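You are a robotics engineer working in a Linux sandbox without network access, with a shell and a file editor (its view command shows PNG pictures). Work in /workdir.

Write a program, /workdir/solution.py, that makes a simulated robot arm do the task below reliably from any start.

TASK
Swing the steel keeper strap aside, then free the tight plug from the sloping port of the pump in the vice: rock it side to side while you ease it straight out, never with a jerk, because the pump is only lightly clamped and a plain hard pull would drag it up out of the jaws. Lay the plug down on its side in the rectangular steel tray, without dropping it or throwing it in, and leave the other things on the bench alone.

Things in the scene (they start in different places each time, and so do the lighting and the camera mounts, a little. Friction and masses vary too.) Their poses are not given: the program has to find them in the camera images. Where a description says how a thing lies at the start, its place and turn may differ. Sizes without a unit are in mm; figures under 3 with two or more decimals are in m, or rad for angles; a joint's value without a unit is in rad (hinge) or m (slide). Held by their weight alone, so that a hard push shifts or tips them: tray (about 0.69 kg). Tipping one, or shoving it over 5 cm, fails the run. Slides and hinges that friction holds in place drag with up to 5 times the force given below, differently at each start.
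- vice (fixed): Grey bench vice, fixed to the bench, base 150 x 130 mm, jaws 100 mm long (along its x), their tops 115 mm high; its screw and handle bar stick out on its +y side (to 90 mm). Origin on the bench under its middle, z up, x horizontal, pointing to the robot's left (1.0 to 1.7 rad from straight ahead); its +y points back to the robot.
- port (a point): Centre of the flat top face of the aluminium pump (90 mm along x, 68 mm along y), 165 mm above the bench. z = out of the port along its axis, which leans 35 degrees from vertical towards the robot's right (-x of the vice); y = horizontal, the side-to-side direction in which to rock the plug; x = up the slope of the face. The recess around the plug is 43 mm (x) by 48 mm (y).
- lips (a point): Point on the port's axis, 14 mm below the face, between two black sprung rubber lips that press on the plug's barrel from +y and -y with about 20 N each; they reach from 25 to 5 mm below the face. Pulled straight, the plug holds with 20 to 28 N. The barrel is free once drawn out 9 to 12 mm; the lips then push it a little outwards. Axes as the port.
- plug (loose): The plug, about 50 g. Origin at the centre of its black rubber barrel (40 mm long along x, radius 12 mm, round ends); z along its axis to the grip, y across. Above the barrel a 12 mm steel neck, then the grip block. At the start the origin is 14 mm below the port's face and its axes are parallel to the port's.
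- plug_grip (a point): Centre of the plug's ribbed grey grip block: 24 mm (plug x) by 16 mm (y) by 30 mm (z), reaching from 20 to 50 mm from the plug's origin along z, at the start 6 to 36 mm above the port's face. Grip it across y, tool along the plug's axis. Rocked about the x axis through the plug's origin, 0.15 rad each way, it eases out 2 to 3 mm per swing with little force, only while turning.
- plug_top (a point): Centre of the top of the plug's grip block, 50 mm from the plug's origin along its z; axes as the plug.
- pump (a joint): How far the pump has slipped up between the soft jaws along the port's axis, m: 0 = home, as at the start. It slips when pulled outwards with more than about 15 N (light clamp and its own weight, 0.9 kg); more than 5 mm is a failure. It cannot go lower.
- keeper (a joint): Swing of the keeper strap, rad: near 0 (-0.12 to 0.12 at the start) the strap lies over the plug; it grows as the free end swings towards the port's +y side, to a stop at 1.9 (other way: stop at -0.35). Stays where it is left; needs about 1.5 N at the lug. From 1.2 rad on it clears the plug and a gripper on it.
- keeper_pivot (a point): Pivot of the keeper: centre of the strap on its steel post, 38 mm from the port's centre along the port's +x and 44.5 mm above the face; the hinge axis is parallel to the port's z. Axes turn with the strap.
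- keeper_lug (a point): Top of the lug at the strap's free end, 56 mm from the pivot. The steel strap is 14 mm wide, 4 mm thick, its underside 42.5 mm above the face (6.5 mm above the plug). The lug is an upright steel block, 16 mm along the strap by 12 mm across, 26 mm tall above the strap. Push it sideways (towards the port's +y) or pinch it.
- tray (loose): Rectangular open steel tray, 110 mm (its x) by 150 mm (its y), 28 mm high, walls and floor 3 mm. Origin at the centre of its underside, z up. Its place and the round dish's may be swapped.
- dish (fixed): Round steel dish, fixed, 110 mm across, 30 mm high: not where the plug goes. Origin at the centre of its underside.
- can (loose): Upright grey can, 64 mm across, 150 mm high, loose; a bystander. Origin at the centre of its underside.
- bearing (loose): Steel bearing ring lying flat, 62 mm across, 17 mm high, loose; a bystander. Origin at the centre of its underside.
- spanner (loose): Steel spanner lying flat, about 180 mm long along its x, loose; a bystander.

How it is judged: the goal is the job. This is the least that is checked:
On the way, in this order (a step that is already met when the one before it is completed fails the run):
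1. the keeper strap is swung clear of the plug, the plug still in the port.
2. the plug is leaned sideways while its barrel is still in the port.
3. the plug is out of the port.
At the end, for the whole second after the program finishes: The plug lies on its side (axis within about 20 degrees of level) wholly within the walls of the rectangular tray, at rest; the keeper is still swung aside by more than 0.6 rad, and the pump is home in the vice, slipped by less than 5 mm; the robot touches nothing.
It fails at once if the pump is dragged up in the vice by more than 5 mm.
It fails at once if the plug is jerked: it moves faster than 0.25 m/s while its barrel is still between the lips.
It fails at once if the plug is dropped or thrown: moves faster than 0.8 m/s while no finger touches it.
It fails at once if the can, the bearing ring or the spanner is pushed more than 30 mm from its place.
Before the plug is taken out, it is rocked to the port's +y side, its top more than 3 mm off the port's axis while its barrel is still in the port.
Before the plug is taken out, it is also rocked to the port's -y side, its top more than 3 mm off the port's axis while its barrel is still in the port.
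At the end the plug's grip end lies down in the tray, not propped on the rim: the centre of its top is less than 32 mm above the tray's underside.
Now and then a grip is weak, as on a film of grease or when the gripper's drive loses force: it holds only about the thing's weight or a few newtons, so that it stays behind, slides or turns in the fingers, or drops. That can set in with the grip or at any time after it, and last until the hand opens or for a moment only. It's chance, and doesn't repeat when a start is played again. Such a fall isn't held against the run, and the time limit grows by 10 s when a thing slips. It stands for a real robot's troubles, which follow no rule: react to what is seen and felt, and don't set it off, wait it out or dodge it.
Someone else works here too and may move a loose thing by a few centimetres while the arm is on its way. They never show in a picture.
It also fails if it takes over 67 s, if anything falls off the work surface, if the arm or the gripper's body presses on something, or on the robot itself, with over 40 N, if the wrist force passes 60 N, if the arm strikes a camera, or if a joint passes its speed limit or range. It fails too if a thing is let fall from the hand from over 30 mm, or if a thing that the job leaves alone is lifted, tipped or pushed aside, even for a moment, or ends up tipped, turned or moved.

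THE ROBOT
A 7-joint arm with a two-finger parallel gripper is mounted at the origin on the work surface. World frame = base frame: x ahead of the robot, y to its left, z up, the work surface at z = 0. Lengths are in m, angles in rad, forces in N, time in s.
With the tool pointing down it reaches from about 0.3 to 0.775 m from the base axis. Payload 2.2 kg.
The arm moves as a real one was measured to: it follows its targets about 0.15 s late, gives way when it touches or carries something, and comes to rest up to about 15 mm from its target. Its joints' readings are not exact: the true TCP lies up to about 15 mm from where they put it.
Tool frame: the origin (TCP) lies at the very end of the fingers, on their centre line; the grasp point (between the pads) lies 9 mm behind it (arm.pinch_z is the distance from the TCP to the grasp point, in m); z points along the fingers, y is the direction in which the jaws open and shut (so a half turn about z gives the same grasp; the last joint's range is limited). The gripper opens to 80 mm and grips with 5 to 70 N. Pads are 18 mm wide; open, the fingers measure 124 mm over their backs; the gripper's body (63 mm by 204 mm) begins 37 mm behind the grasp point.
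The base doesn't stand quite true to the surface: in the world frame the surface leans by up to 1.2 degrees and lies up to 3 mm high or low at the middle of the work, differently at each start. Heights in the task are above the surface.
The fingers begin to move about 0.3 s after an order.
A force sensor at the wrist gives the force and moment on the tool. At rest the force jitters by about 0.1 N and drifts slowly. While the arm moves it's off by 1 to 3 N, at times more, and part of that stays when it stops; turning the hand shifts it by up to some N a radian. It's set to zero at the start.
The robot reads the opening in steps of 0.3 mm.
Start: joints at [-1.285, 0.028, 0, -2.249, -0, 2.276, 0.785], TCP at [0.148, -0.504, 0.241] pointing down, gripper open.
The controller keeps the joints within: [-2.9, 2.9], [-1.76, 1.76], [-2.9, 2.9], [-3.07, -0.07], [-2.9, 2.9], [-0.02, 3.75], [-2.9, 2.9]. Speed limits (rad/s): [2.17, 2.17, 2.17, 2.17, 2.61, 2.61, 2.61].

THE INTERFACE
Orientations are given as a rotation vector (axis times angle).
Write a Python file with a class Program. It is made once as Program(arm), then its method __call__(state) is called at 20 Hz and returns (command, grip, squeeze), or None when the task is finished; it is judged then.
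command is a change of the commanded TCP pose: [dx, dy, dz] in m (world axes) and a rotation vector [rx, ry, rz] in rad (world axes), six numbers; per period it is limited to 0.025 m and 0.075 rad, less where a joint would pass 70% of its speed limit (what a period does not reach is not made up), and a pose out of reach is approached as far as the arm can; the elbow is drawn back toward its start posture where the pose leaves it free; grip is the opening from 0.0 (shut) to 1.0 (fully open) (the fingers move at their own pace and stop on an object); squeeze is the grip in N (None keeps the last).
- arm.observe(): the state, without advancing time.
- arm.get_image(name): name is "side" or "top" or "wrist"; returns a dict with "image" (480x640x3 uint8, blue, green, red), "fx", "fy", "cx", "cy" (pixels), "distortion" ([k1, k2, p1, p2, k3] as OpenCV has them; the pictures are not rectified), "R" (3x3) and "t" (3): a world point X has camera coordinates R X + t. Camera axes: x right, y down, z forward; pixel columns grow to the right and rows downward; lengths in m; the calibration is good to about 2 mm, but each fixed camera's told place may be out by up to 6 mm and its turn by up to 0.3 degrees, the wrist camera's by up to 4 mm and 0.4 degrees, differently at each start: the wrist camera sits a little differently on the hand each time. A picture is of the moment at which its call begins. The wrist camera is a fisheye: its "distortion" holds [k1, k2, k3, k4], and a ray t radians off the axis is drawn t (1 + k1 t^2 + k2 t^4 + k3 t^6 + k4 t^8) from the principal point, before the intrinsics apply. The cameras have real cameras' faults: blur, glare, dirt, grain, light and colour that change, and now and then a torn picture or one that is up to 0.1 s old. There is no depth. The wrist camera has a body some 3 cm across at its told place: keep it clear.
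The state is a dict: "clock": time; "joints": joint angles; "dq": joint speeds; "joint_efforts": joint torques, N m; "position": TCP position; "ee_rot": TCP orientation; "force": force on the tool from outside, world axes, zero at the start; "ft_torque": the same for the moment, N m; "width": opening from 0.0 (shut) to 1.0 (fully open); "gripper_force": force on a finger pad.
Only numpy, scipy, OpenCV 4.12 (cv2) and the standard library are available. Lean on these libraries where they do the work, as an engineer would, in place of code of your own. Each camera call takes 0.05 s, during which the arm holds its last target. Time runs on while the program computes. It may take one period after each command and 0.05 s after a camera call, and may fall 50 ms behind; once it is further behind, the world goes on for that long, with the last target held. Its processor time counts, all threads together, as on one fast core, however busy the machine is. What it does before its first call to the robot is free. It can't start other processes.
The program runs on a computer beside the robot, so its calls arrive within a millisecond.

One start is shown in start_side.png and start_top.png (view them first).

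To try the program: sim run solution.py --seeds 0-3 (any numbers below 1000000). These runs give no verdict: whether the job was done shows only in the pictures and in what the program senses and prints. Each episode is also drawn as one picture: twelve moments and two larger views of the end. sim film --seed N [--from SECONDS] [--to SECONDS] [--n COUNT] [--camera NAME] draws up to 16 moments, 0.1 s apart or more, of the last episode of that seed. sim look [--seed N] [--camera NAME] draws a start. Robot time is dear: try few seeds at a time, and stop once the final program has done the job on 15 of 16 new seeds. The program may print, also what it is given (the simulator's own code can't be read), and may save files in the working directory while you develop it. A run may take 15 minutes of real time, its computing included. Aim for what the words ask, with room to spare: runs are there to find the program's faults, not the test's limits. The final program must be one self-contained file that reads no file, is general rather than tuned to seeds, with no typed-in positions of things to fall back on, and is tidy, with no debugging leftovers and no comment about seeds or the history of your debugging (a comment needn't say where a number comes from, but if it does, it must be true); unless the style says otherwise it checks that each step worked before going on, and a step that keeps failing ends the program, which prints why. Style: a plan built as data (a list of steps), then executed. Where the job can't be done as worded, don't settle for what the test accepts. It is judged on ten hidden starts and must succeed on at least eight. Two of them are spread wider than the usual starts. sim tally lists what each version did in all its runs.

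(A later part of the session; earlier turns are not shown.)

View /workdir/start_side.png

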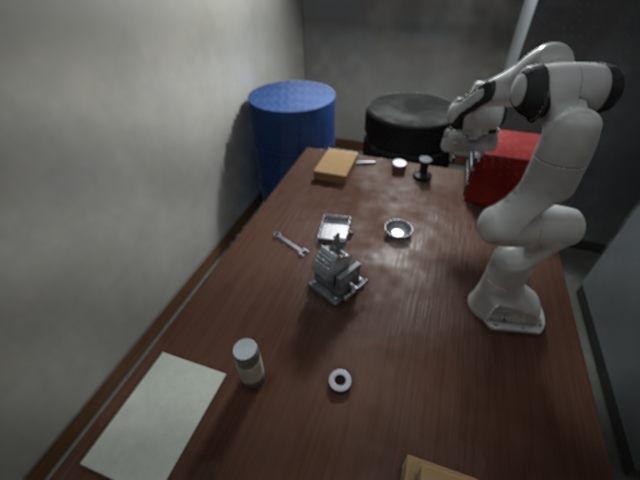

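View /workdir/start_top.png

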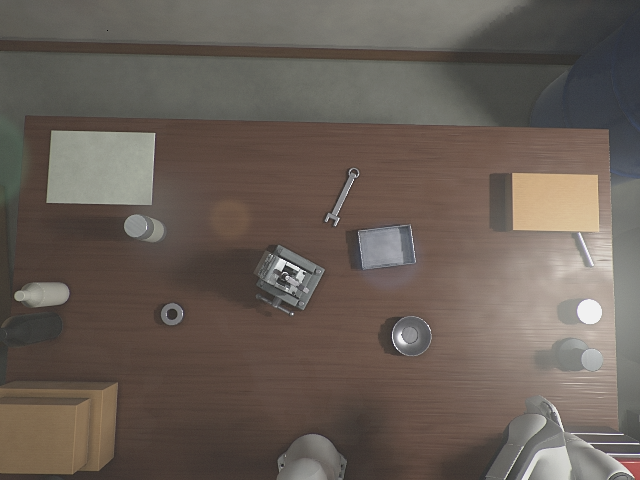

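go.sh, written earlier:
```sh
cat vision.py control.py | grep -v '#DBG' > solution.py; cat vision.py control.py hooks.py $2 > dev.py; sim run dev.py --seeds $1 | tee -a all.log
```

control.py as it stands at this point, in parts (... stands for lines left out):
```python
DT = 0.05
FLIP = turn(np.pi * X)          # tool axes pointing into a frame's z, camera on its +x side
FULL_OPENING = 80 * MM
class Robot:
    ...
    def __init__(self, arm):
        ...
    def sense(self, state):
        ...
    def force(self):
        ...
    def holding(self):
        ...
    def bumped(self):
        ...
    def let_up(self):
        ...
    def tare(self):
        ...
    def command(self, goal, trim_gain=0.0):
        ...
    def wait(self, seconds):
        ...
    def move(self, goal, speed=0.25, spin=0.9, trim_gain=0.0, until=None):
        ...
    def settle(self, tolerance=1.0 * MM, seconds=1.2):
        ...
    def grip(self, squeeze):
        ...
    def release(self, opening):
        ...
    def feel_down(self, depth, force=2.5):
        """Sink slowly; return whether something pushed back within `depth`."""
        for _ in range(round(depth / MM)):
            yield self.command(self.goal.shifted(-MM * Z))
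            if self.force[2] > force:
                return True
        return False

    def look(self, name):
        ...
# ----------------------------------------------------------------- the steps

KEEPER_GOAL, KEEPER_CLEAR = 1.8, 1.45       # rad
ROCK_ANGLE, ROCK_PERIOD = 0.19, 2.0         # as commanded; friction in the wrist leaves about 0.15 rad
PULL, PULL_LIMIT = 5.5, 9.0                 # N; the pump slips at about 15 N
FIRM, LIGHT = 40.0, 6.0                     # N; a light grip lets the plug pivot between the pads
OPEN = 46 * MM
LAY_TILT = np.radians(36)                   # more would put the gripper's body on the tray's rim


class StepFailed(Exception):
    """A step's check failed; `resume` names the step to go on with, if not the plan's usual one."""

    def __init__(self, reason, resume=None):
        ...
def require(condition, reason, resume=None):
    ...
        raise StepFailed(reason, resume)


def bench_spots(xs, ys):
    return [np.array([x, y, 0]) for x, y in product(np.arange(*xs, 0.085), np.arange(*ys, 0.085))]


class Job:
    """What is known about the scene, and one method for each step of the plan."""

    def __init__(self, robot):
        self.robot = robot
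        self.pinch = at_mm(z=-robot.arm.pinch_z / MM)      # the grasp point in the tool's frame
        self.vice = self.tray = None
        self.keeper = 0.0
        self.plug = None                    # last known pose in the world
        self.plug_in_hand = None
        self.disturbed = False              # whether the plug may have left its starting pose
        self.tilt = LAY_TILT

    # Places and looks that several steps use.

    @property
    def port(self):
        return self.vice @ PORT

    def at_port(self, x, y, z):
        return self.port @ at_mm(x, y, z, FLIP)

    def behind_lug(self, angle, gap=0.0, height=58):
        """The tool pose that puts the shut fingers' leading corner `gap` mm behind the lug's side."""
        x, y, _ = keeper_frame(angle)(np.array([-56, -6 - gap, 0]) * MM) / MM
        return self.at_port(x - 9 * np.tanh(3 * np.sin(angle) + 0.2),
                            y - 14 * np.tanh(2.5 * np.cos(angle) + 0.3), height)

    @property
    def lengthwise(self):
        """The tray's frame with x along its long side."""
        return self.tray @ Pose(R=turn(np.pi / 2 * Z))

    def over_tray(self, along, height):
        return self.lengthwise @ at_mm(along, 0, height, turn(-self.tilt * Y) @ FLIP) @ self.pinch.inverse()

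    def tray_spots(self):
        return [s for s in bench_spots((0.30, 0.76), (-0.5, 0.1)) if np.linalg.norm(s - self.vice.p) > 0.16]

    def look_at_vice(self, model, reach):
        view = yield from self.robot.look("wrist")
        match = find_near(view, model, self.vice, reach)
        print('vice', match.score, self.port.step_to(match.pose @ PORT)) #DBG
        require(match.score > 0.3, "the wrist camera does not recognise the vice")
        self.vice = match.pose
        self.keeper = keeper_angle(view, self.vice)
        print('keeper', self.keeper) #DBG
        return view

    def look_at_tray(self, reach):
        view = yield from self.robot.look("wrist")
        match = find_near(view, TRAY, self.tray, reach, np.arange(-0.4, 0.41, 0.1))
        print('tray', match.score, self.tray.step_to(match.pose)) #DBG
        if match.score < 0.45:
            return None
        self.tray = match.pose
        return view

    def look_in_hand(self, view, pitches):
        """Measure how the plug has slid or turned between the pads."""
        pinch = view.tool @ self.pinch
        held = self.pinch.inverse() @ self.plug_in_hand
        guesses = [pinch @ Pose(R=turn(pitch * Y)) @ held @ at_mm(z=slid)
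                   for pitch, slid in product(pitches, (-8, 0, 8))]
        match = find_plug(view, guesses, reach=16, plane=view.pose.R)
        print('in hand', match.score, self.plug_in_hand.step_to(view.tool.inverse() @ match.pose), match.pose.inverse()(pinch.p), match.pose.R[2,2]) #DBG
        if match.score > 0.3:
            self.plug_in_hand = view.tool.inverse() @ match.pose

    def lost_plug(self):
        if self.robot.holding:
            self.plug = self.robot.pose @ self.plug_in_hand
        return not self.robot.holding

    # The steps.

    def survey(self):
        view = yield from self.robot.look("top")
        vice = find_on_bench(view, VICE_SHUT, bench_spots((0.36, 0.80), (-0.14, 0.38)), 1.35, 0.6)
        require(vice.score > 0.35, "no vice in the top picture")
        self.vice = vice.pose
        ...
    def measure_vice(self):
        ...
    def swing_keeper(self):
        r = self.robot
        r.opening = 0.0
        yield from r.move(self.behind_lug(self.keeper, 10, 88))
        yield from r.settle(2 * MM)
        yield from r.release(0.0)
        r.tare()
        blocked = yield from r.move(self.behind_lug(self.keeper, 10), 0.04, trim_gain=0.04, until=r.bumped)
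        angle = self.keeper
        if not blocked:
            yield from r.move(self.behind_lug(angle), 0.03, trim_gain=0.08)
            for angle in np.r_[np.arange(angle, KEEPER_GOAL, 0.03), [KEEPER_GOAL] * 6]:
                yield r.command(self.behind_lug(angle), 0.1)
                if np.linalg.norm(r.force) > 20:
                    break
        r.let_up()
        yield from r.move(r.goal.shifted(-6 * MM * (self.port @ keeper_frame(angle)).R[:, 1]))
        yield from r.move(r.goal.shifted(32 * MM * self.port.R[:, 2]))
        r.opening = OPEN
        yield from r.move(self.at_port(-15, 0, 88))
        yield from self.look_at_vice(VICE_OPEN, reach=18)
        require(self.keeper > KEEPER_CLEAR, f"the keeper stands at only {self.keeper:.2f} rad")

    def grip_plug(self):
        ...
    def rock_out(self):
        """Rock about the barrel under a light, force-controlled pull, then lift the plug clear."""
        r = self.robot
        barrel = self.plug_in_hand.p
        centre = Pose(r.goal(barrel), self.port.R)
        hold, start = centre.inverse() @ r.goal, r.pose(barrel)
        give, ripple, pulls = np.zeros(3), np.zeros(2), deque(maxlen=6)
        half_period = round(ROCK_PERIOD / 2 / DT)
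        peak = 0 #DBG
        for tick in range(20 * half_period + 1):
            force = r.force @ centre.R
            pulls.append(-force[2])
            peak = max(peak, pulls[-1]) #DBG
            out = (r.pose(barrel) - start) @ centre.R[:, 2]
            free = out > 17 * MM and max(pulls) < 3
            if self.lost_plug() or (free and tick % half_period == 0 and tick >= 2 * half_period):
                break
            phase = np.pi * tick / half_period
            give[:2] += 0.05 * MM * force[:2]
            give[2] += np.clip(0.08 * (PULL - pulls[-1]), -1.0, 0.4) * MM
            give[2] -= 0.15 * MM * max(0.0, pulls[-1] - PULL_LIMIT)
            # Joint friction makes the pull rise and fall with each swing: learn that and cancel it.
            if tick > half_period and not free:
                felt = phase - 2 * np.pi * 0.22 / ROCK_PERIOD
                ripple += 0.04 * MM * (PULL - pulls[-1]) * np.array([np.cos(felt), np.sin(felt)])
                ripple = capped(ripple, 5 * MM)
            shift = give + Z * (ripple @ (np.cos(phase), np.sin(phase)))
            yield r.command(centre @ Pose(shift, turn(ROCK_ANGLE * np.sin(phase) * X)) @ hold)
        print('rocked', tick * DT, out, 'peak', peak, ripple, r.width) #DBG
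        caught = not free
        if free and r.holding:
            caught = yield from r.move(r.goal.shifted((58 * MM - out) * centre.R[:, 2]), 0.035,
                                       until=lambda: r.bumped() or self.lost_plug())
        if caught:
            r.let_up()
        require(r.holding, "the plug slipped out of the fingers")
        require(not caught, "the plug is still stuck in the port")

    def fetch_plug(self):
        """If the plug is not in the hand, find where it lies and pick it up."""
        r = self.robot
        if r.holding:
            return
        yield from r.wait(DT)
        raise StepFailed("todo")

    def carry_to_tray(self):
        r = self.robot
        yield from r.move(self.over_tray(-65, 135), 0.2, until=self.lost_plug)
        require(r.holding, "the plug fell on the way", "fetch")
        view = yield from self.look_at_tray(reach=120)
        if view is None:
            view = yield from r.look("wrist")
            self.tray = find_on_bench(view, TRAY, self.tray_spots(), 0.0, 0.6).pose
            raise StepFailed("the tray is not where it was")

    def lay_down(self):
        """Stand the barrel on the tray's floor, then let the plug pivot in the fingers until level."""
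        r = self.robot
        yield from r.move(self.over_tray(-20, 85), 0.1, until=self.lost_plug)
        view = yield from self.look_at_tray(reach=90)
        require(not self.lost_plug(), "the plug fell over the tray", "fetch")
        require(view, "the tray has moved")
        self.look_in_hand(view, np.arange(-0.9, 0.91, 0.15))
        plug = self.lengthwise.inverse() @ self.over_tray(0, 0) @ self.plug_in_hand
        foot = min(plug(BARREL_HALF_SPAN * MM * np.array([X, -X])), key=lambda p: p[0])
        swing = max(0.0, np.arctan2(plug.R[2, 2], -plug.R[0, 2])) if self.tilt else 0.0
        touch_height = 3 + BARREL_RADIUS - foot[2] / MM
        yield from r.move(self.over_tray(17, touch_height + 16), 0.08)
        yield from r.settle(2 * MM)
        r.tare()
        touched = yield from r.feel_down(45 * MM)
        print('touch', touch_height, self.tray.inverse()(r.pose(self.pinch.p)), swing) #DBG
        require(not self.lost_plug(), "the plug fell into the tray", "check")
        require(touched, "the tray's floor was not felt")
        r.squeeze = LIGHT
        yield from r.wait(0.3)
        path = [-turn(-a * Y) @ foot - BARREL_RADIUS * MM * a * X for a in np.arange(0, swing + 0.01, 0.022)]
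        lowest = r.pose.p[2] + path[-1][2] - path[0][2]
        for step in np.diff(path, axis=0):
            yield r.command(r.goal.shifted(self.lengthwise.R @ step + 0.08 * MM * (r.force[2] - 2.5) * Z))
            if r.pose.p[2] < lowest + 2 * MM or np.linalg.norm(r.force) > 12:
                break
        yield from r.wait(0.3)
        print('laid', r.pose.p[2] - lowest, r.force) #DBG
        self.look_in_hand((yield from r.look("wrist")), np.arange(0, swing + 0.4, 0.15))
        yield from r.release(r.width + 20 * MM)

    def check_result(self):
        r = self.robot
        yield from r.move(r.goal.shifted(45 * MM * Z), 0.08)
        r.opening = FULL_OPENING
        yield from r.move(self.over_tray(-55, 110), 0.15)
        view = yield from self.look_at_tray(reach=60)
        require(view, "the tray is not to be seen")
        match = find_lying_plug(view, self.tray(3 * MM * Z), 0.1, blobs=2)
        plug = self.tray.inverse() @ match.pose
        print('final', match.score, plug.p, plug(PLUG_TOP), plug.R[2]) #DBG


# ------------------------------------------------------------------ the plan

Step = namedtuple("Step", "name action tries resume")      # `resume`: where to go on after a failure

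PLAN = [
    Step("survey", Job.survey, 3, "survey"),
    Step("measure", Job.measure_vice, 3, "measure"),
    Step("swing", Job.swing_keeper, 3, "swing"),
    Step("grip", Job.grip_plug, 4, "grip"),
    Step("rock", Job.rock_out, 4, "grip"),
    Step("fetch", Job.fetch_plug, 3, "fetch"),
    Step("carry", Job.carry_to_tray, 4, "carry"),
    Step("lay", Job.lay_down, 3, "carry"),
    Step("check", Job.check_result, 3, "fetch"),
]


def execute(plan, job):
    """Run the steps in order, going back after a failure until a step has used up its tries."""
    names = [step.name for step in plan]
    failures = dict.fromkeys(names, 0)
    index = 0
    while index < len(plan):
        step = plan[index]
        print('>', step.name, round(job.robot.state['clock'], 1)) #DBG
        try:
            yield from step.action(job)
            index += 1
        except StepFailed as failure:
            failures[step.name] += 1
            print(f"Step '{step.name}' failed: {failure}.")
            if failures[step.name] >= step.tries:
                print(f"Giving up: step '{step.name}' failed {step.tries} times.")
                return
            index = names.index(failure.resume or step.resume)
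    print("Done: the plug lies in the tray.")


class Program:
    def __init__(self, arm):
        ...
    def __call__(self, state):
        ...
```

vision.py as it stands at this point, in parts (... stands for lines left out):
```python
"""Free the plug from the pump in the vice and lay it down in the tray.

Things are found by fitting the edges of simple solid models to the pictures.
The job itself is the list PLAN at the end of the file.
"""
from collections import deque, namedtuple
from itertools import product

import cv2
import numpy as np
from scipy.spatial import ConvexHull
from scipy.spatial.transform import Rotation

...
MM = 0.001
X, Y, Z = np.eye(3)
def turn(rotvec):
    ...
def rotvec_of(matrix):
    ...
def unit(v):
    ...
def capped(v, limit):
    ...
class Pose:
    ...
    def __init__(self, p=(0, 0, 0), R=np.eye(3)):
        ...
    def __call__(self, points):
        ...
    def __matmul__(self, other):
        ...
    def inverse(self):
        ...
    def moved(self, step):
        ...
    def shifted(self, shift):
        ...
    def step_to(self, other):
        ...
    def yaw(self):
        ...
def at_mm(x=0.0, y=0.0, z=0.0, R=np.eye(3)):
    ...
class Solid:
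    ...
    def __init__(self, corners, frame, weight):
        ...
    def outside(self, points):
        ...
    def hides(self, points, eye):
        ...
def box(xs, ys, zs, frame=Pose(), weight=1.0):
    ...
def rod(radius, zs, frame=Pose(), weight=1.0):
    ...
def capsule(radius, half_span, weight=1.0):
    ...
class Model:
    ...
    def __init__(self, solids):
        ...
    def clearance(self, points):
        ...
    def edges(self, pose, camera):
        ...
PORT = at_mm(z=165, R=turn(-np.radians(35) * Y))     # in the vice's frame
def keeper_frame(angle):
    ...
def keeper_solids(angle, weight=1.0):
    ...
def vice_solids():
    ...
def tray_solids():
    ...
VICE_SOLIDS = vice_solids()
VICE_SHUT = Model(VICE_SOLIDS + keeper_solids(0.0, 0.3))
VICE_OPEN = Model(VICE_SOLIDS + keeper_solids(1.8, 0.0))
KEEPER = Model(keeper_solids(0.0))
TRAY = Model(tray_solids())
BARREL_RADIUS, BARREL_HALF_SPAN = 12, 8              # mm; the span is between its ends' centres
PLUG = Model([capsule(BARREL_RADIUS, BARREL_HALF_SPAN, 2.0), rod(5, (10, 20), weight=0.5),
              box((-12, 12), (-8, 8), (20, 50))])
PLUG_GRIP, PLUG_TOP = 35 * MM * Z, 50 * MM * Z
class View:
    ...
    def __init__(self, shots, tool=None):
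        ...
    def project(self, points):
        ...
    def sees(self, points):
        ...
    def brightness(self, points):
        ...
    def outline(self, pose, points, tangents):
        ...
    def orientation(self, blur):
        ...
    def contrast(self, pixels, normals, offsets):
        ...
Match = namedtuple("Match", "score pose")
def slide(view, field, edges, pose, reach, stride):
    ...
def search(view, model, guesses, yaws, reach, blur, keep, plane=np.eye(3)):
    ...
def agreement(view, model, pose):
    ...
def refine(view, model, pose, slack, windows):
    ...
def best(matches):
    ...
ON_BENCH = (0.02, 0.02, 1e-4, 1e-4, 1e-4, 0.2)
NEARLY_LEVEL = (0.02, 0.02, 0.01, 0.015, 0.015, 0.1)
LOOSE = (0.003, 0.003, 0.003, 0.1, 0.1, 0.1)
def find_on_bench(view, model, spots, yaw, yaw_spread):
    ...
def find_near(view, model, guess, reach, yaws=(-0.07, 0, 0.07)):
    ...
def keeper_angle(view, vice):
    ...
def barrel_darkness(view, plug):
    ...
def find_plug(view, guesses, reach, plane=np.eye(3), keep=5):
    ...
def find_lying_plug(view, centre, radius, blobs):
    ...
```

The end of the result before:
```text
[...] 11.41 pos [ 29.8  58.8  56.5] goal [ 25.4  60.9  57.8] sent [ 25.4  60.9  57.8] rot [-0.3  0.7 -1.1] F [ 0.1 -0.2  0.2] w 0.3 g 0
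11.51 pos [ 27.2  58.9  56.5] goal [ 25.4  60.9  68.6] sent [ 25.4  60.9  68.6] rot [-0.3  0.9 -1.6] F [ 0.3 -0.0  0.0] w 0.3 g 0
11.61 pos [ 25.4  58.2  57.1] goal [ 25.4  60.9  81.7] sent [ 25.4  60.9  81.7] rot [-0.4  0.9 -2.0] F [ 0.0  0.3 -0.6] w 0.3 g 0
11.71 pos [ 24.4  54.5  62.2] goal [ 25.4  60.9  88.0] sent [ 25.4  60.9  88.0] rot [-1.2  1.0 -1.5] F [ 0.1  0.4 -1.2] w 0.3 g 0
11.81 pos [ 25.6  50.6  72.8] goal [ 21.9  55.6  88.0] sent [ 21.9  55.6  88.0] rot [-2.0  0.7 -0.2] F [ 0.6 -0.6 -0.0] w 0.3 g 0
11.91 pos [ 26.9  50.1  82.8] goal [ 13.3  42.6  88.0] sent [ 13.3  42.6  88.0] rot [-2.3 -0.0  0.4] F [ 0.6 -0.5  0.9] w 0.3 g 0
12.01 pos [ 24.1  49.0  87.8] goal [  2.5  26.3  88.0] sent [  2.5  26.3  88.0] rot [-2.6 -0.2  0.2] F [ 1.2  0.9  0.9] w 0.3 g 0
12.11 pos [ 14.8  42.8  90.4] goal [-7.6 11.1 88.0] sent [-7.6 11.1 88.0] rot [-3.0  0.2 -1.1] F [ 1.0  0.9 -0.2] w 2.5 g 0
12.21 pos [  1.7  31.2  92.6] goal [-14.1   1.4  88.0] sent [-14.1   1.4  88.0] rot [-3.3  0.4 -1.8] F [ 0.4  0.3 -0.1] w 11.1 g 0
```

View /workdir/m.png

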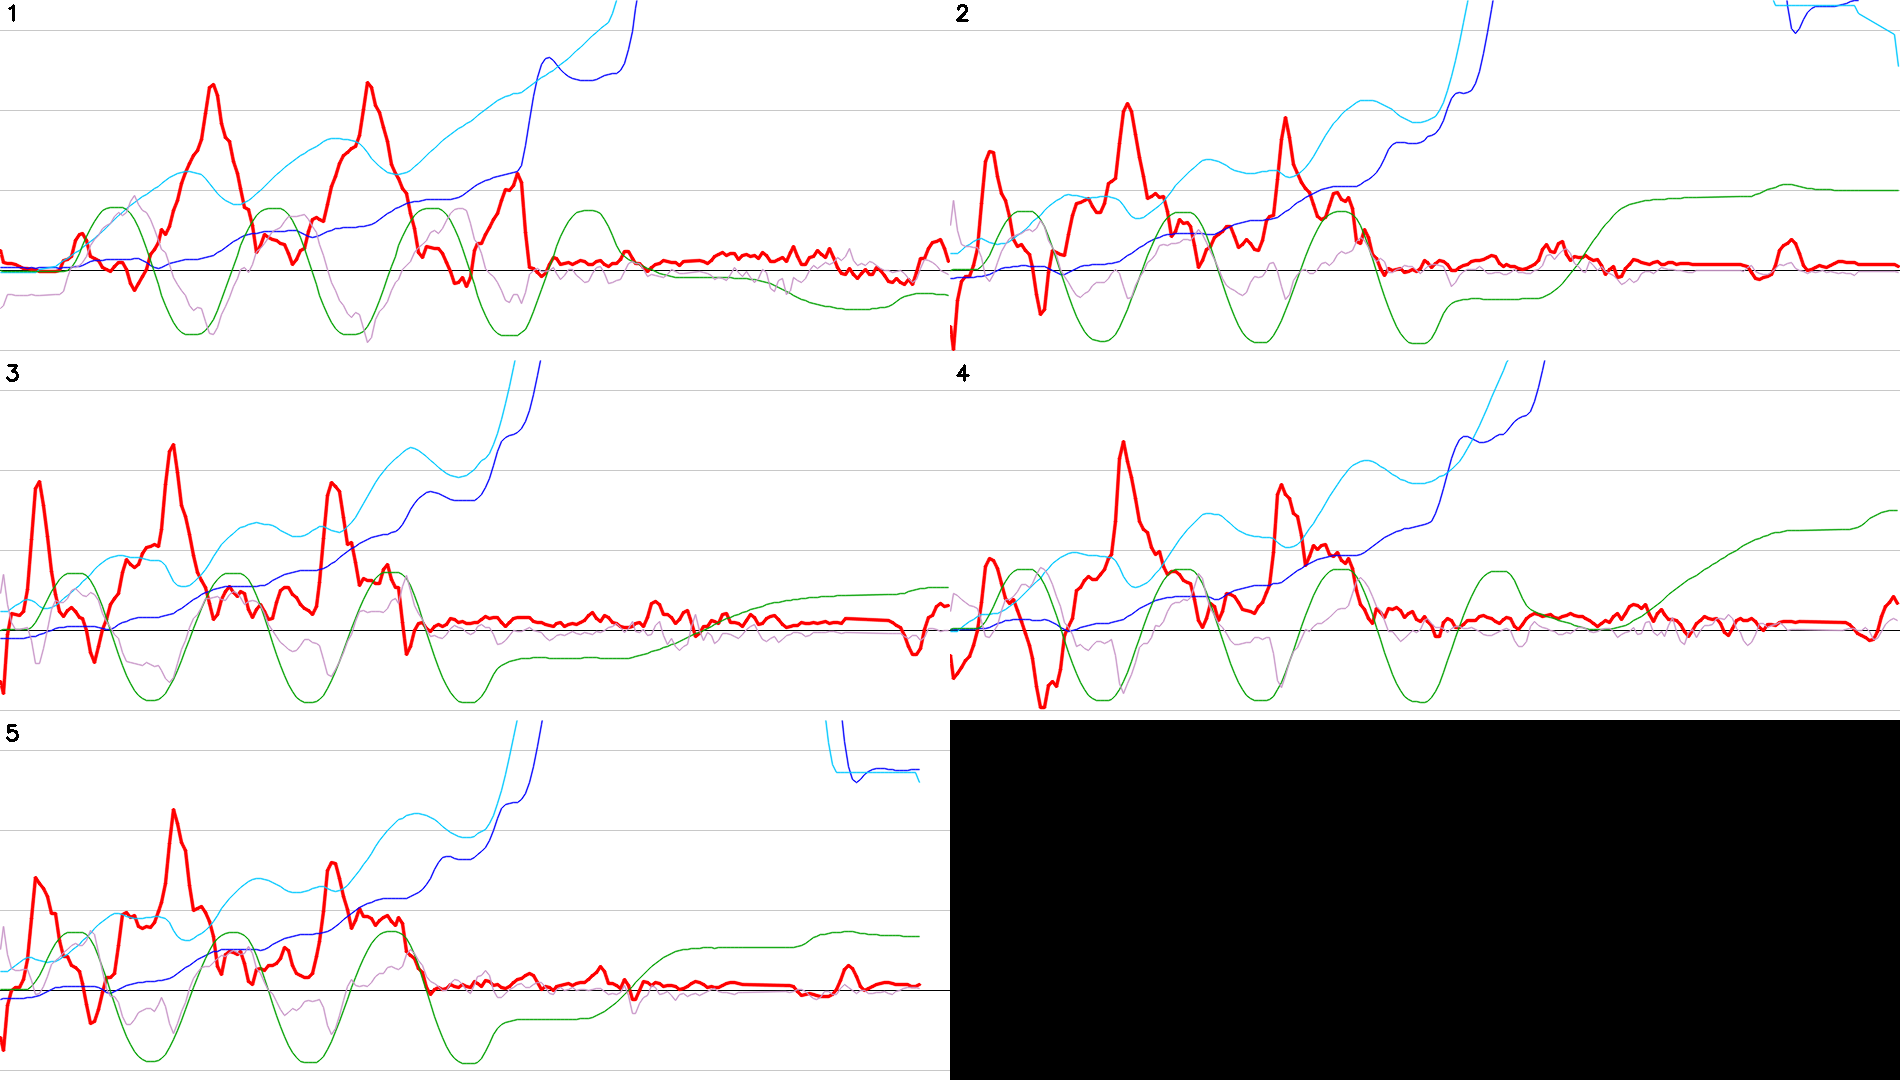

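```bash
cd /workdir; python3 - <<'E'
c=open('control.py').read()
def rep(a,b):
    global c
    assert c.count(a)==1,a
    c=c.replace(a,b)
def between(a,b,new):
    global c
    c=c[:c.index(a)]+new+c[c.index(b):]
rep('0.19, 2.0 ','0.19, 2.4 ');rep('5.5, 9.0 ','4.5, 8.0 ')
rep('np.zeros(3), np.zeros(2), deque','np.zeros(3), np.array([-3.5 * MM, 0]), deque')
rep('0.08 * (PULL','0.07 * (PULL');rep('ripple += 0.04','ripple += 0.03');rep('20 * half_period + 1','16 * half_period + 1')
between('            for angle in np.r_[np.arange(angle, KEEPER_GOAL','        r.let_up()\n        yield from r.move(r.goal.shifted(-6','''            for angle in np.r_[np.arange(angle, KEEPER_GOAL, 0.03), [KEEPER_GOAL] * 30]:
                yield r.command(self.behind_lug(angle), 0.1)
                lag = (r.goal.p - r.pose.p) @ self.port.R[:, 0]
                if np.linalg.norm(r.force) > 20 or (angle == KEEPER_GOAL and lag < 1.5 * MM):
                    break
''')
between('        guesses = [pinch @ Pose(R=turn(pitch','        print(\'in hand\'','''        guesses = [pinch @ Pose(R=turn(pitch * Y)) @ held for pitch in pitches]
        match = find_plug(view, guesses, reach=20, plane=pinch.R[:, 1:])
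''')
rep('''class Job:
''','''def hand_points(opening):
    """Points spread over the fingers, body, wrist and camera, in the tool's frame."""
    inner = opening / MM / 2
    blocks = [((-32, 32), (-102, 102), (-110, -48)), ((-50, 50), (-50, 50), (-250, -110)),
              ((58, 94), (-35, 1), (-108, -72))]
    for s in (-1, 1):
        blocks += [((-9, 9), (s * inner, s * (inner + 14)), (-24, -4)),
                   ((-10, 10), (s * inner, s * (inner + 22)), (-46, -30))]
    return MM * np.array([point for block in blocks for point in
                          product(*(np.linspace(a, b, 3 + int(abs(b - a) / 20)) for a, b in block))])


def pick_up_pose(plug, obstacles):
    """The plainest grasp across a lying plug's grip block that clears the obstacles, and its tilt."""
    centre, axis = plug(PLUG_GRIP - 3 * MM * Z), plug.R[:, 2]
    easy_yaw = np.arctan2(centre[1], centre[0]) + np.pi / 4     # the last joint in mid-range
    hand, options = hand_points(OPEN), []
    for flip, skew, tilt in product((0, np.pi), (0, -0.3, 0.3), (0, -0.3, 0.3, 0.6)):
        twist = (np.arctan2(axis[1], axis[0]) + flip + skew - easy_yaw + np.pi) % (2 * np.pi) - np.pi
        pose = Pose(centre, turn((easy_yaw + twist) * Z) @ turn(-tilt * Y) @ FLIP) @ at_mm(z=5)
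        room = min(model.clearance(frame.inverse()(pose(hand))).min() for model, frame in obstacles)
        if -1.9 < twist < 2.4 and room > 2 * MM:
            options.append((abs(tilt) + 2 * abs(skew) + 0.1 * abs(twist) - 40 * min(room, 0.012), pose, tilt))
    require(options, "the hand cannot reach the plug where it lies")
    return min(options, key=lambda option: option[0])[1:]


class Job:
''')
rep('''        self.tilt = LAY_TILT
''','''        self.tilt = LAY_TILT                # of the tool over the tray
        self.lookouts = cycle([(0, -0.03, 0), (-0.12, -0.08, 0), (0.08, 0.08, 0)])
''')
rep('''    # The steps.
''','''    def lies_in_tray(self, plug):
        plug = self.tray.inverse() @ plug
        inside = np.all(np.abs(plug(PLUG.samples[:, :3])[:, :2]) < (55 * MM, 75 * MM))
        return inside and abs(plug.R[2, 2]) < 0.34 and plug(PLUG_TOP)[2] < 28 * MM

    # The steps.
''')
between('        yield from r.wait(DT)\n        raise StepFailed("todo")','    def carry_to_tray','''        r.opening = FULL_OPENING
        spot = np.r_[self.plug.p[:2], (self.vice.p[2] + self.tray.p[2]) / 2]
        yield from self.travel(Pose(spot + next(self.lookouts) + SAFE_HEIGHT * Z,
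                                    self.vice.R @ turn(-0.3 * Y) @ FLIP))
        view = (yield from self.look_at_tray(reach=50)) or (yield from r.look("wrist"))
        match = find_lying_plug(view, spot, 0.26, blobs=5)
        print('lying', match.score, match.pose.p, match.pose.R[:, 2], spot) #DBG
        require(match.score > PLUG_SEEN, "the fallen plug is not to be seen")
        self.plug = match.pose
        if self.lies_in_tray(self.plug):
            return
        obstacles = [(VICE_OPEN, self.vice), (TRAY, self.tray)]
        grasp, _ = pick_up_pose(self.plug, obstacles)
        yield from self.travel(grasp @ at_mm(z=-80))
        match = find_lying_plug((yield from r.look("wrist")), self.plug.p - 14 * MM * Z, 0.05, blobs=2)
        print('lying', match.score, match.pose.p, match.pose.R[:, 2]) #DBG
        require(match.score > PLUG_SEEN, "what looked like the plug is something else")
        self.plug = match.pose
        grasp, self.tilt = pick_up_pose(self.plug, obstacles)
        r.opening = OPEN
        r.tare()
        blocked = yield from r.move(grasp.shifted(25 * MM * Z), 0.08, until=r.bumped)
        require(not blocked, "the hand met something on its way to the fallen plug")
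        yield from r.settle(1.5 * MM)
        r.tare()
        yield from r.feel_down(45 * MM)
        r.let_up()
        yield from r.move(r.goal.shifted(2 * MM * Z))
        yield from r.settle(1.5 * MM, 0.5)
        yield from r.grip(FIRM)
        self.plug_in_hand = r.pose.inverse() @ self.plug
        print('picked', r.width, self.tilt, grasp.step_to(r.pose), r.force) #DBG
        yield from r.move(r.goal @ at_mm(z=-100), 0.1)
        require(not self.lost_plug(), "the fallen plug was not picked up")

''')
rep('''    def lost_plug(self''','''    def travel(self, goal, speed=0.25, until=None):
        """Go straight if the hand passes clear of the vice, else over the top of it."""
        r = self.robot
        start, step, hand = r.goal, r.goal.step_to(goal), hand_points(FULL_OPENING)
        swept = np.vstack([start.moved(u * step)(hand) for u in np.linspace(0.1, 0.9, 9)])
        stops = [goal]
        if VICE_OPEN.clearance(self.vice.inverse()(swept)).min() < 12 * MM:
            stops = [p.shifted(max(0, SAFE_HEIGHT - p.p[2]) * Z) for p in (start, goal)] + stops
        for stop in stops:
            yield from r.move(stop, speed, until=until)

    def lost_plug(self''')
between('    def carry_to_tray','# ------------------------------------------------------------------ the plan','''    def carry_to_tray(self):
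        r = self.robot
        yield from self.travel(self.over_tray(-65, 135), 0.2, until=self.lost_plug)
        require(r.holding, "the plug fell on the way", "fetch")
        if not (yield from self.look_at_tray(reach=120)):
            spots = self.tray_spots()
            lookout = Pose(np.mean(spots, 0) + SAFE_HEIGHT * Z, turn(np.pi / 2 * Z) @ turn(-0.3 * Y) @ FLIP)
            yield from self.travel(lookout, 0.2, until=self.lost_plug)
            self.tray = find_on_bench((yield from r.look("wrist")), TRAY, spots, 0.0, 0.6).pose or self.tray
            raise StepFailed("the tray is not where it was expected")

    def lay_down(self):
        """Stand the barrel on the tray's floor, then let the plug pivot in the fingers until level."""
        r = self.robot
        yield from r.move(self.over_tray(-20, 85), 0.1, until=self.lost_plug)
        view = yield from self.look_at_tray(reach=90)
        require(not self.lost_plug(), "the plug fell over the tray", "check")
        require(view, "the tray has moved")
        self.look_in_hand(view, np.arange(-0.9, 0.91, 0.15))
        plug = self.lengthwise.inverse() @ self.over_tray(0, 0) @ self.plug_in_hand
        swing, path = pivot_path(plug)
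        middle = path[-1] + turn(-swing * Y) @ plug(19 * MM * Z)
        lowest = min(plug(PLUG.samples[:, :3])[:, 2].min(), -12 * MM)
        r.tare()
        blocked = yield from r.move(self.over_tray(-middle[0] / MM, 22 - lowest / MM), 0.06, until=r.bumped)
        require(not blocked, "the hand met something over the tray")
        yield from r.settle(2 * MM)
        r.tare()
        touched = yield from r.feel_down(60 * MM)
        print('touch', 0.003 - lowest, self.tray.inverse()(r.pose(self.pinch.p)), swing) #DBG
        require(not self.lost_plug(), "the plug fell into the tray", "check")
        require(touched, "the tray's floor was not felt")
        r.squeeze = LIGHT
        for _ in range(2):
            if swing == 0:
                break
            yield from r.wait(0.3)
            end_height = r.pose.p[2] + path[-1, 2]
            for step in np.diff(path, axis=0):
                yield r.command(r.goal.shifted(self.lengthwise.R @ step + 0.08 * MM * (r.force[2] - 2.5) * Z))
                if r.pose.p[2] < end_height or np.linalg.norm(r.force) > 10:
                    break
            view = yield from r.look("wrist")
            print('laid', r.pose.p[2] - end_height, r.force) #DBG
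            self.look_in_hand(view, np.arange(0, swing + 0.4, 0.15))
            about_pinch = Pose(r.pose(self.pinch.p), self.lengthwise.R).inverse()
            swing, path = pivot_path(about_pinch @ r.pose @ self.plug_in_hand)
        require(not self.lost_plug(), "the plug slid out onto the tray's floor", "check")
        require(swing < 0.7, "the plug would not turn onto its side")
        yield from r.release(r.width + 20 * MM)

    def check_result(self):
        r = self.robot
        yield from r.move(r.goal.shifted(45 * MM * Z), 0.08)
        r.opening = FULL_OPENING
        yield from self.travel(self.over_tray(-55, 110), 0.15)
        view = yield from self.look_at_tray(reach=90)
        require(view, "the tray is not to be seen")
        match = find_lying_plug(view, self.tray(3 * MM * Z), 0.11, blobs=3)
        plug = self.tray.inverse() @ match.pose #DBG
        print('final', match.score, plug.p, plug(PLUG_TOP), plug.R[2]) #DBG
        require(match.score > PLUG_SEEN and self.lies_in_tray(match.pose), "the plug is not lying in the tray")


''')
rep('''def hand_points(''','''def pivot_path(plug):
    """The angle through which a plug must tip to lie level, and the fingers' path as its barrel rolls.

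    The plug's pose is taken about the grasp point, with z up; its grip end goes down towards -x.
    """
    if plug.R[2, 2] < 0.3:
        return 0.0, np.zeros((1, 3))
    swing = np.arctan2(plug.R[2, 2], -plug.R[0, 2])
    foot = min(plug(BARREL_HALF_SPAN * MM * np.array([X, -X])), key=lambda p: p[0])
    return swing, np.array([foot - turn(-a * Y) @ foot - BARREL_RADIUS * MM * a * X
                            for a in np.arange(0, swing + 0.15, 0.022)])


def hand_points(''')
rep('''LAY_TILT = np''','''SAFE_HEIGHT = 0.29                          # the fingers pass over the keeper's lug
PLUG_SEEN = 0.45                            # least score of a plug that is believed
LAY_TILT = np''')
rep('''        """If the plug is not in the hand, find where it lies and pick it up."""
        r = self.robot
        if r.holding:
            return
''','''        """Find where the plug has fallen and pick it up, unless it already lies in the tray."""
        r = self.robot
''')
between('Step = namedtuple','def execute','''def always(job):
    return True


def holding(job):
    return job.robot.holding


def empty_handed(job):
    return not job.robot.holding


# A step runs `when` its condition holds; after a failure the plan goes on at `resume`.
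Step = namedtuple("Step", "name action when tries resume")

PLAN = [
    Step("survey", Job.survey, always, tries=3, resume="survey"),
    Step("measure", Job.measure_vice, always, tries=3, resume="measure"),
    Step("swing", Job.swing_keeper, always, tries=3, resume="swing"),
    Step("grip", Job.grip_plug, always, tries=4, resume="grip"),
    Step("rock", Job.rock_out, always, tries=4, resume="grip"),
    Step("fetch", Job.fetch_plug, empty_handed, tries=4, resume="fetch"),
    Step("carry", Job.carry_to_tray, holding, tries=4, resume="carry"),
    Step("lay", Job.lay_down, holding, tries=3, resume="carry"),
    Step("check", Job.check_result, always, tries=3, resume="fetch"),
]


''')
rep('''            yield from step.action(job)
''','''            if step.when(job):
                yield from step.action(job)
''')
rep('''        """Sink slowly; return whether something pushed back within `depth`."""
        for _ in range(round(depth / MM)):
            yield self.command(self.goal.shifted(-MM * Z))''','''        """Sink slowly, keeping the line; return whether something pushed back within `depth`."""
        for _ in range(round(depth / MM)):
            yield self.command(self.goal.shifted(-MM * Z), np.array([0.08, 0.08, 0, 0, 0, 0]))''')
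open('control.py','w').write(c)
s=open('vision.py').read().replace('import product','import cycle, product');open('vision.py','w').write(s)
E
bash go.sh 6-13
```

```text
seed 6: ran (41.04 s, 2.59 s of it while the program computed)
  peaks (forces smoothed over 0.04 s; joint_speed as a share of its limit): {'wrist_N': 7.91, 'joint_speed': 0.47}
  printed:
    LOG d/r217671592.pkl
    > survey 0.0
    top 0.8457826523915237 [0.5592 0.228  0.    ] 1.2612292710628408 0.9082475996849211 [ 0.6587 -0.1916  0.    ] 0.1917351286185235
    > measure 0.1
    vice 0.8269631867230056 [ 0.0059 -0.0038  0.0097 -0.0058  0.0169 -0.0057]
    keeper -0.07000000000000012
    > swing 5.6
    vice 0.8367931541378677 [ 0.0003  0.0008  0.0002  0.      0.0027 -0.0004]
    keeper 1.7699999999999987
    > grip 13.6
    vice 0.7307021929350143 [ 0.0001  0.0001  0.0004  0.0011 -0.0006 -0.0016]
    keeper 1.7699999999999987
    grip 0.015582608695652176 [-0.0192  3.0258  3.3866] 39.992533922195435
    > rock 18.2
    rocked 6.0 0.019282398377261107 peak 7.702032742757032 [-0.004  -0.0008] 0.015582608695652176
    > fetch 25.3
    > carry 25.3
    tray 0.7340975558640085 [-0.0005 -0.0078  0.007   0.001   0.0043 -0.018 ]
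    > lay 28.7
    tray 0.7469068715998961 [ 0.0007  0.003  -0.0014 -0.0044  0.0064 -0.0095]
    in hand 0.7278033568688671 [-0.0002  0.0013 -0.0012 -0.0083  0.0046 -0.0084] [0.0004 0.001  0.0358] 0.7951124374714762
    touch 0.04842440115703779 [-0.004   0.0194  0.0509] 0.9378178678964968
    laid -0.003512470919969979 [-0.109   0.3184  1.5795]
    in hand 0.586125727989996 [ 0.033   0.0004 -0.0163  0.0259  0.9896  0.0172] [-0.0015  0.0019  0.0382] -0.02380001554252025
    > check 37.5
    tray 0.8469992220797073 [-0.0004 -0.0011 -0.0002 -0.0092  0.005  -0.0007]
    final 0.7434627945583453 [0.0028 0.0186 0.0235] [-0.018  -0.026   0.0145] [-0.9828 -0.0463 -0.1789]
    Done: the plug lies in the tray.
seed 7: ran (38.19 s, 2.59 s of it while the program computed)
  peaks (forces smoothed over 0.04 s; joint_speed as a share of its limit): {'wrist_N': 10.9, 'joint_speed': 0.37}
  printed:
    LOG d/r217671504.pkl
    > survey 0.0
    top 0.8849063102621766 [ 0.6031  0.1041 -0.    ] 1.1524220553760207 0.9394778727856696 [ 0.4578 -0.0634  0.    ] -0.11445597260577658
    > measure 0.1
    vice 0.8734417869425062 [ 0.0011 -0.0049  0.0069 -0.0027 -0.0029 -0.0001]
    keeper 0.04999999999999982
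    > swing 5.5
    vice 0.8520306171900595 [0.0008 0.0009 0.0015 0.0016 0.0041 0.001 ]
    keeper 1.7699999999999987
    > grip 13.2
    vice 0.7577538901712161 [-0.0001 -0.     -0.0007 -0.0011 -0.0074 -0.006 ]
    keeper 1.7699999999999987
    grip 0.015582608695652176 [ 0.0263 -0.3788 -0.6083] 39.99647855758667
    > rock 17.9
    rocked 6.0 0.019248589394366678 peak 7.884257311920367 [-0.0044  0.0003] 0.015582608695652176
    > fetch 25.0
    > carry 25.0
    tray 0.7428108893939729 [ 0.0006 -0.0049  0.0021  0.0006 -0.0032 -0.0033]
    > lay 26.8
    tray 0.7102014278355565 [ 0.0012  0.0007  0.0004  0.0016 -0.0036  0.001 ]
    in hand 0.7215497858176835 [ 0.0004 -0.001  -0.001  -0.0126 -0.0189 -0.0076] [-0.0011 -0.0014  0.036 ] 0.8163085515113174
    touch 0.04806934061601606 [-0.0023  0.0178  0.0489] 0.9613274034143972
    laid 0.0005169497307821284 [-0.4481 -0.5839  2.2496]
    in hand 0.7661047384967824 [ 0.0304 -0.     -0.0181 -0.0058  0.9043  0.0077] [-0.0057 -0.0017  0.0352] 0.037133582868129525
    > check 34.9
    tray 0.7815365839054239 [-0.0011 -0.0012 -0.0006  0.0016 -0.0002 -0.0008]
    final 0.8068120125494515 [-0.0005  0.0181  0.0231] [ 0.0023 -0.0311  0.0145] [-0.9845 -0.0291 -0.1732]
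    Done: the plug lies in the tray.
seed 8: ran (41.68 s, 2.53 s of it while the program computed)
  peaks (forces smoothed over 0.04 s; joint_speed as a share of its limit): {'wrist_N': 7.85, 'joint_speed': 0.43}; upsets: ['tray was moved 16 mm at 27.3 s']
  printed:
    LOG d/r217671504.pkl
    > survey 0.0
    top 0.9070732828746246 [0.5188 0.2392 0.    ] 1.5531022986607887 0.9086248601816787 [ 0.5317 -0.4257  0.    ] -0.12460114483862655
    > measure 0.1
    vice 0.8955415040966043 [ 0.0008 -0.0037  0.0025 -0.0148  0.0083 -0.0176]
    keeper 0.009999999999999842
    > swing 5.2
    vice 0.8857102659117241 [-0.0002  0.0011  0.001  -0.0001  0.0002  0.0008]
    keeper 1.7699999999999987
    > grip 13.1
    vice 0.8179107097976659 [ 0.      0.0003 -0.0002 -0.0011 -0.0019  0.0003]
    keeper 1.7699999999999987
    grip 0.015582608695652176 [-0.0986 -0.2449 -0.3735] 39.99700427055359
    > rock 17.8
    rocked 6.0 0.018184530256568722 peak 7.674027479589198 [-0.0042  0.0001] 0.015582608695652176
    > fetch 24.9
    > carry 24.9
    tray 0.7876023057193269 [ 0.0013  0.0048  0.003  -0.0065  0.008  -0.013 ]
    > lay 29.5
    tray 0.8190428333785453 [ 0.0003  0.0004  0.0009  0.0027  0.005  -0.0036]
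    in hand 0.7750612908024074 [ 0.0002 -0.0013 -0.0011 -0.0141 -0.0201  0.0039] [-0.0009 -0.0018  0.0359] 0.8086572683531454
    touch 0.04814129585902484 [-0.004   0.0195  0.0498] 0.9626507670124398
    laid -0.0010087345635812622 [0.3169 2.6416 4.0876]
    in hand 0.7562244236397708 [ 0.0324  0.0002 -0.0207  0.0097  1.038   0.0199] [-0.0041 -0.0018  0.0357] -0.04640383875920074
    > check 38.1
    tray 0.8877197178598013 [-0.0006 -0.001  -0.0008 -0.0044  0.0019  0.0036]
    final 0.8638901840477388 [0.0003 0.0189 0.0238] [-0.0022 -0.0304  0.0156] [-0.9866 -0.0004 -0.1629]
    Done: the plug lies in the tray.
seed 9: ran (37.25 s, 2.5 s of it while the program computed)
  peaks (forces smoothed over 0.04 s; joint_speed as a share of its limit): {'wrist_N': 9.11, 'joint_speed': 0.37}; upsets: ['tray was moved 22 mm at 25.0 s']
  printed:
    LOG d/r217671600.pkl
    > survey 0.0
    top 0.5841885544725708 [0.664  0.0411 0.    ] 1.5350006408545278 0.7880195263335499 [ 0.6545 -0.2779  0.    ] -0.22188213690350234
    > measure 0.1
    vice 0.8105846653269868 [-0.0038 -0.0096  0.0014 -0.0203  0.0187 -0.0123]
    keeper 0.0899999999999998
    > swing 5.1
    vice 0.806043481884583 [-0.0002  0.0012  0.0002 -0.0085  0.0039  0.0024]
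    keeper 1.7699999999999987
    > grip 13.0
    vice 0.7436922658843794 [ 0.0003 -0.     -0.0001  0.0015  0.0012  0.0025]
    keeper 1.7699999999999987
    grip 0.015582608695652176 [0.0873 2.7338 1.7347] 39.992467761039734
    > rock 16.8
    rocked 6.0 0.017356311637165292 peak 5.2781412466269755 [-0.004  -0.0001] 0.015582608695652176
    > fetch 24.0
    > carry 24.0
    tray 0.5457108285145865 [-0.0262 -0.0206  0.0099 -0.0023  0.0035 -0.017 ]
    > lay 26.8
    tray 0.7157363202971434 [ 0.0031  0.0034 -0.0137 -0.003  -0.      0.006 ]
    in hand 0.716091732388927 [ 0.0008  0.0019  0.0003 -0.0098 -0.0075 -0.0034] [-0.0011  0.0015  0.0373] 0.8162648479098362
    touch 0.04892456907319791 [-0.0007  0.0176  0.0572] 0.950002745713445
    laid 0.0006239269984553084 [-1.9017  1.6331  4.722 ]
    in hand 0.6592868699587088 [ 0.0329  0.     -0.0219  0.0002  1.0422  0.008 ] [-0.004   0.0014  0.0368] -0.0731735595379126
    > check 34.0
    tray 0.7697899370060312 [-0.0043 -0.0036  0.0083 -0.0007  0.0049  0.0073]
    final 0.7418915090228738 [0.0034 0.0219 0.0239] [ 0.0025 -0.0274  0.0155] [-0.986   0.0035 -0.1667]
    Done: the plug lies in the tray.
seed 10: ran (39.15 s, 2.55 s of it while the program computed)
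  peaks (forces smoothed over 0.04 s; joint_speed as a share of its limit): {'wrist_N': 9.18, 'joint_speed': 0.42}
  printed:
    LOG d/r217710706.pkl
    > survey 0.0
    top 0.8623953520854315 [0.5409 0.0178 0.    ] 1.0999324938493529 0.9225192274706606 [ 0.5156 -0.353   0.    ] -0.10220219136154603
    > measure 0.1
    vice 0.8836693997295019 [-0.0027 -0.0046  0.0019 -0.0006  0.02   -0.0028]
    keeper -0.030000000000000138
    > swing 5.4
    vice 0.8955970329293176 [0.0008 0.0007 0.0009 0.0028 0.0029 0.0037]
    keeper 1.729999999999999
    > grip 12.8
    vice 0.7858480755917016 [ 0.0005  0.0006 -0.0006 -0.0057 -0.0036 -0.0105]
    keeper 1.689999999999999
    grip 0.015582608695652176 [-0.6402 -1.9193 -2.3186] 39.99376952648163
    > rock 17.4
    rocked 6.0 0.020225877663518566 peak 7.233442219690897 [-0.0034 -0.0003] 0.015582608695652176
    > fetch 24.4
    > carry 24.4
    tray 0.7517458745738614 [-0.0112 -0.0037 -0.0155  0.001  -0.0007 -0.0121]
    > lay 27.6
    tray 0.8575801456092326 [ 0.0057 -0.0073  0.0141  0.0015  0.0046  0.0261]
    in hand 0.8346553997683145 [ 0.0005 -0.0022 -0.0016 -0.0013  0.0167 -0.0029] [ 0.0001 -0.0023  0.0354] 0.7869764399400699
    touch 0.04768826006760986 [-0.0036  0.0191  0.0499] 0.925734474299569
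    laid 0.000631285519923962 [-1.247   1.8879  5.4362]
    in hand 0.8913619486473798 [ 0.0281  0.0001 -0.0203 -0.0281  0.8973 -0.0094] [-0.0055 -0.0027  0.0318] 0.054158865586300585
    > check 35.9
    tray 0.8518574723253116 [-0.0067 -0.0031  0.0004  0.0011  0.0087 -0.0144]
    final 0.8727734614483161 [-0.0018  0.019   0.0232] [ 0.     -0.0303  0.015 ] [-0.9863 -0.0123 -0.1646]
    Done: the plug lies in the tray.
seed 11: ran (41.39 s, 2.54 s of it while the program computed)
  peaks (forces smoothed over 0.04 s; joint_speed as a share of its limit): {'wrist_N': 9.21, 'joint_speed': 0.56}
  printed:
    LOG d/r217712112.pkl
    > survey 0.0
    top 0.7314848553100054 [ 0.4805  0.0504 -0.    ] 1.0227453817302798 0.5636424606265339 [ 0.5026 -0.4267  0.    ] 0.017852605920122073
    > measure 0.1
    vice 0.88055326984702 [ 0.0077 -0.0049 -0.004  -0.0139 -0.0024 -0.0161]
    keeper 0.0899999999999998
    > swing 5.4
    vice 0.9015910418877056 [ 0.0009  0.0012 -0.0002 -0.0006 -0.0037 -0.0004]
    keeper 1.689999999999999
    > grip 13.0
    vice 0.7825157975231154 [-0.0001  0.0005  0.0004 -0.0011 -0.0034 -0.005 ]
    keeper 1.689999999999999
    grip 0.015582608695652176 [ 0.2212 -0.377  -2.3443] 39.85108137130737
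    > rock 18.4
    rocked 6.0 0.019689337760626372 peak 6.137872880386377 [-0.0034 -0.0017] 0.015582608695652176
    > fetch 25.4
    > carry 25.4
    tray 0.8253082450182129 [ 0.0005 -0.0102 -0.0001 -0.0035 -0.0002 -0.0006]
    > lay 29.1
    tray 0.8787253178517627 [-0.0009 -0.0009  0.0008  0.0024  0.0008 -0.0281]
    in hand 0.7984871522384275 [ 0.0005  0.0009 -0.0023 -0.0144 -0.0165 -0.0072] [-0.0011  0.0004  0.0347] 0.8134179012230004
    touch 0.046994990935211575 [-0.0023  0.0214  0.0477] 0.9588884001497796
    laid 0.0022562525094042656 [-0.9333  3.0492  6.9749]
    in hand 0.7700503288848998 [ 0.0279  0.0002 -0.0192 -0.0231  0.9138  0.0205] [-0.0056 -0.0003  0.0319] 0.053024636481097405
    > check 37.8
    tray 0.8541775844644077 [-0.0059 -0.0028 -0.001  -0.0029  0.0008 -0.0178]
    final 0.781585896821982 [0.002  0.0186 0.0237] [ 0.0023 -0.031   0.0167] [-0.99   -0.0053 -0.1407]
    Done: the plug lies in the tray.
seed 12: ran (40.65 s, 2.7 s of it while the program computed)
  peaks (forces smoothed over 0.04 s; joint_speed as a share of its limit): {'wrist_N': 7.28, 'joint_speed': 0.6}
  printed:
    LOG d/r217713244.pkl
    > survey 0.0
    top 0.8965864150378297 [0.5984 0.297  0.    ] 1.1326973569701322 0.9365609619275612 [ 0.6606 -0.2771  0.    ] 0.017817056428818163
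    > measure 0.1
    vice 0.8845350754085148 [ 0.0021 -0.0059  0.0061 -0.0166 -0.0041 -0.019 ]
    keeper -0.030000000000000138
    > swing 4.9
    vice 0.8800842912269206 [-0.0004  0.001   0.0001 -0.0027 -0.0004 -0.0005]
    keeper 1.8099999999999987
    > grip 12.7
    vice 0.7561622095477996 [-0.      0.0001 -0.0005  0.0026 -0.0006 -0.0028]
    keeper 1.8099999999999987
    grip 0.015582608695652176 [-0.0188 -0.3833 -0.9124] 39.96062457561493
    > rock 17.3
    rocked 6.0 0.017817476897905013 peak 6.366035773583187 [-0.004  -0.0004] 0.015582608695652176
    > fetch 24.4
    > carry 24.4
    tray 0.6552191937889533 [-0.0066 -0.0102  0.0105 -0.0081  0.0049 -0.0168]
    > lay 28.5
    tray 0.7624018823074389 [ 0.001   0.0005  0.0004 -0.0049  0.0029  0.0057]
    in hand 0.7451644502886344 [ 0.0005 -0.     -0.0008 -0.0022  0.0242 -0.0006] [ 0.0004 -0.0001  0.0362] 0.8030144036042565
    touch 0.048344610478162825 [-0.0032  0.0183  0.0486] 0.9183229471733733
    laid -0.0019377112651212634 [-0.743   1.      2.0754]
    in hand 0.6756541032314569 [ 0.0351  0.0008 -0.0201  0.0036  1.2058 -0.0333] [0.0033 0.0014 0.0389] -0.2780386925709611
    > check 36.7
    tray 0.7786691641895527 [-0.0005 -0.0002 -0.0004 -0.0107  0.0008 -0.0021]
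    final 0.8185089741837821 [0.0046 0.0187 0.0234] [ 0.0041 -0.0304  0.0138] [-0.9793  0.0634 -0.1923]
    Done: the plug lies in the tray.
seed 13: ran (37.28 s, 2.52 s of it while the program computed)
  peaks (forces smoothed over 0.04 s; joint_speed as a share of its limit): {'wrist_N': 8.88, 'joint_speed': 0.39}; upsets: ['tray was moved 32 mm at 2.5 s']
  printed:
    LOG d/r217714760.pkl
    > survey 0.0
    top 0.8273190125940137 [0.6029 0.0691 0.    ] 1.1776181384934468 0.9089095691822366 [ 0.4185 -0.2301  0.    ] 0.1465882313816494
    > measure 0.1
    vice 0.8918688951068671 [-0.001  -0.0104  0.0056 -0.0051  0.0134 -0.0119]
    keeper 0.0899999999999998
    > swing 4.7
    vice 0.8840804735011767 [ 0.0001  0.0008 -0.0007  0.0008  0.0022  0.0021]
    keeper 1.8099999999999987
    > grip 11.9
    vice 0.8011049731957125 [ 0.0002  0.0001  0.0006  0.0012  0.0005 -0.0036]
    keeper 1.7699999999999987
    grip 0.015582608695652176 [0.3224 4.0438 3.9103] 39.889124035835266
    > rock 16.4
    rocked 6.0 0.01992796016740821 peak 7.428650607930558 [-0.004  -0.0002] 0.015582608695652176
    > fetch 23.5
    > carry 23.5
    tray 0.6219614752189322 [-0.0219 -0.0365  0.0116 -0.0006  0.0045 -0.0082]
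    > lay 26.4
    tray 0.7715440261291009 [ 0.0011  0.0027 -0.0132  0.0014  0.0053  0.007 ]
    in hand 0.7809595373680721 [-0.0002  0.0018 -0.0015 -0.0115  0.0069 -0.0045] [0.0005 0.0014 0.0355] 0.7914257547587149
    touch 0.04816313939533753 [-0.0004  0.0191  0.0561] 0.9355523673508692
    laid 0.002792063634857886 [-0.2148 -0.7369  2.5794]
    in hand 0.7719743745543647 [ 0.0295  0.0004 -0.0139  0.0221  0.8842  0.018 ] [-0.0016  0.0021  0.0364] 0.037003497735548854
    > check 34.1
    tray 0.8162623338114411 [-0.0026 -0.0038  0.0064 -0.0008  0.0066 -0.0005]
    final 0.8645145543717561 [0.0042 0.0233 0.0228] [ 0.0049 -0.0257  0.0129] [-0.9791  0.0478 -0.1979]
    Done: the plug lies in the tray.
seed 6 drawn, picture: /workdir/pics/film_15_6.png
seed 7 drawn, picture: /workdir/pics/film_15_7.png
seed 8 drawn, picture: /workdir/pics/film_15_8.png
seed 9 drawn, picture: /workdir/pics/film_15_9.png
seed 10 drawn, picture: /workdir/pics/film_15_10.png
seed 11 drawn, picture: /workdir/pics/film_15_11.png
seed 12 drawn, picture: /workdir/pics/film_15_12.png
seed 13 drawn, picture: /workdir/pics/film_15_13.png
8 run
```

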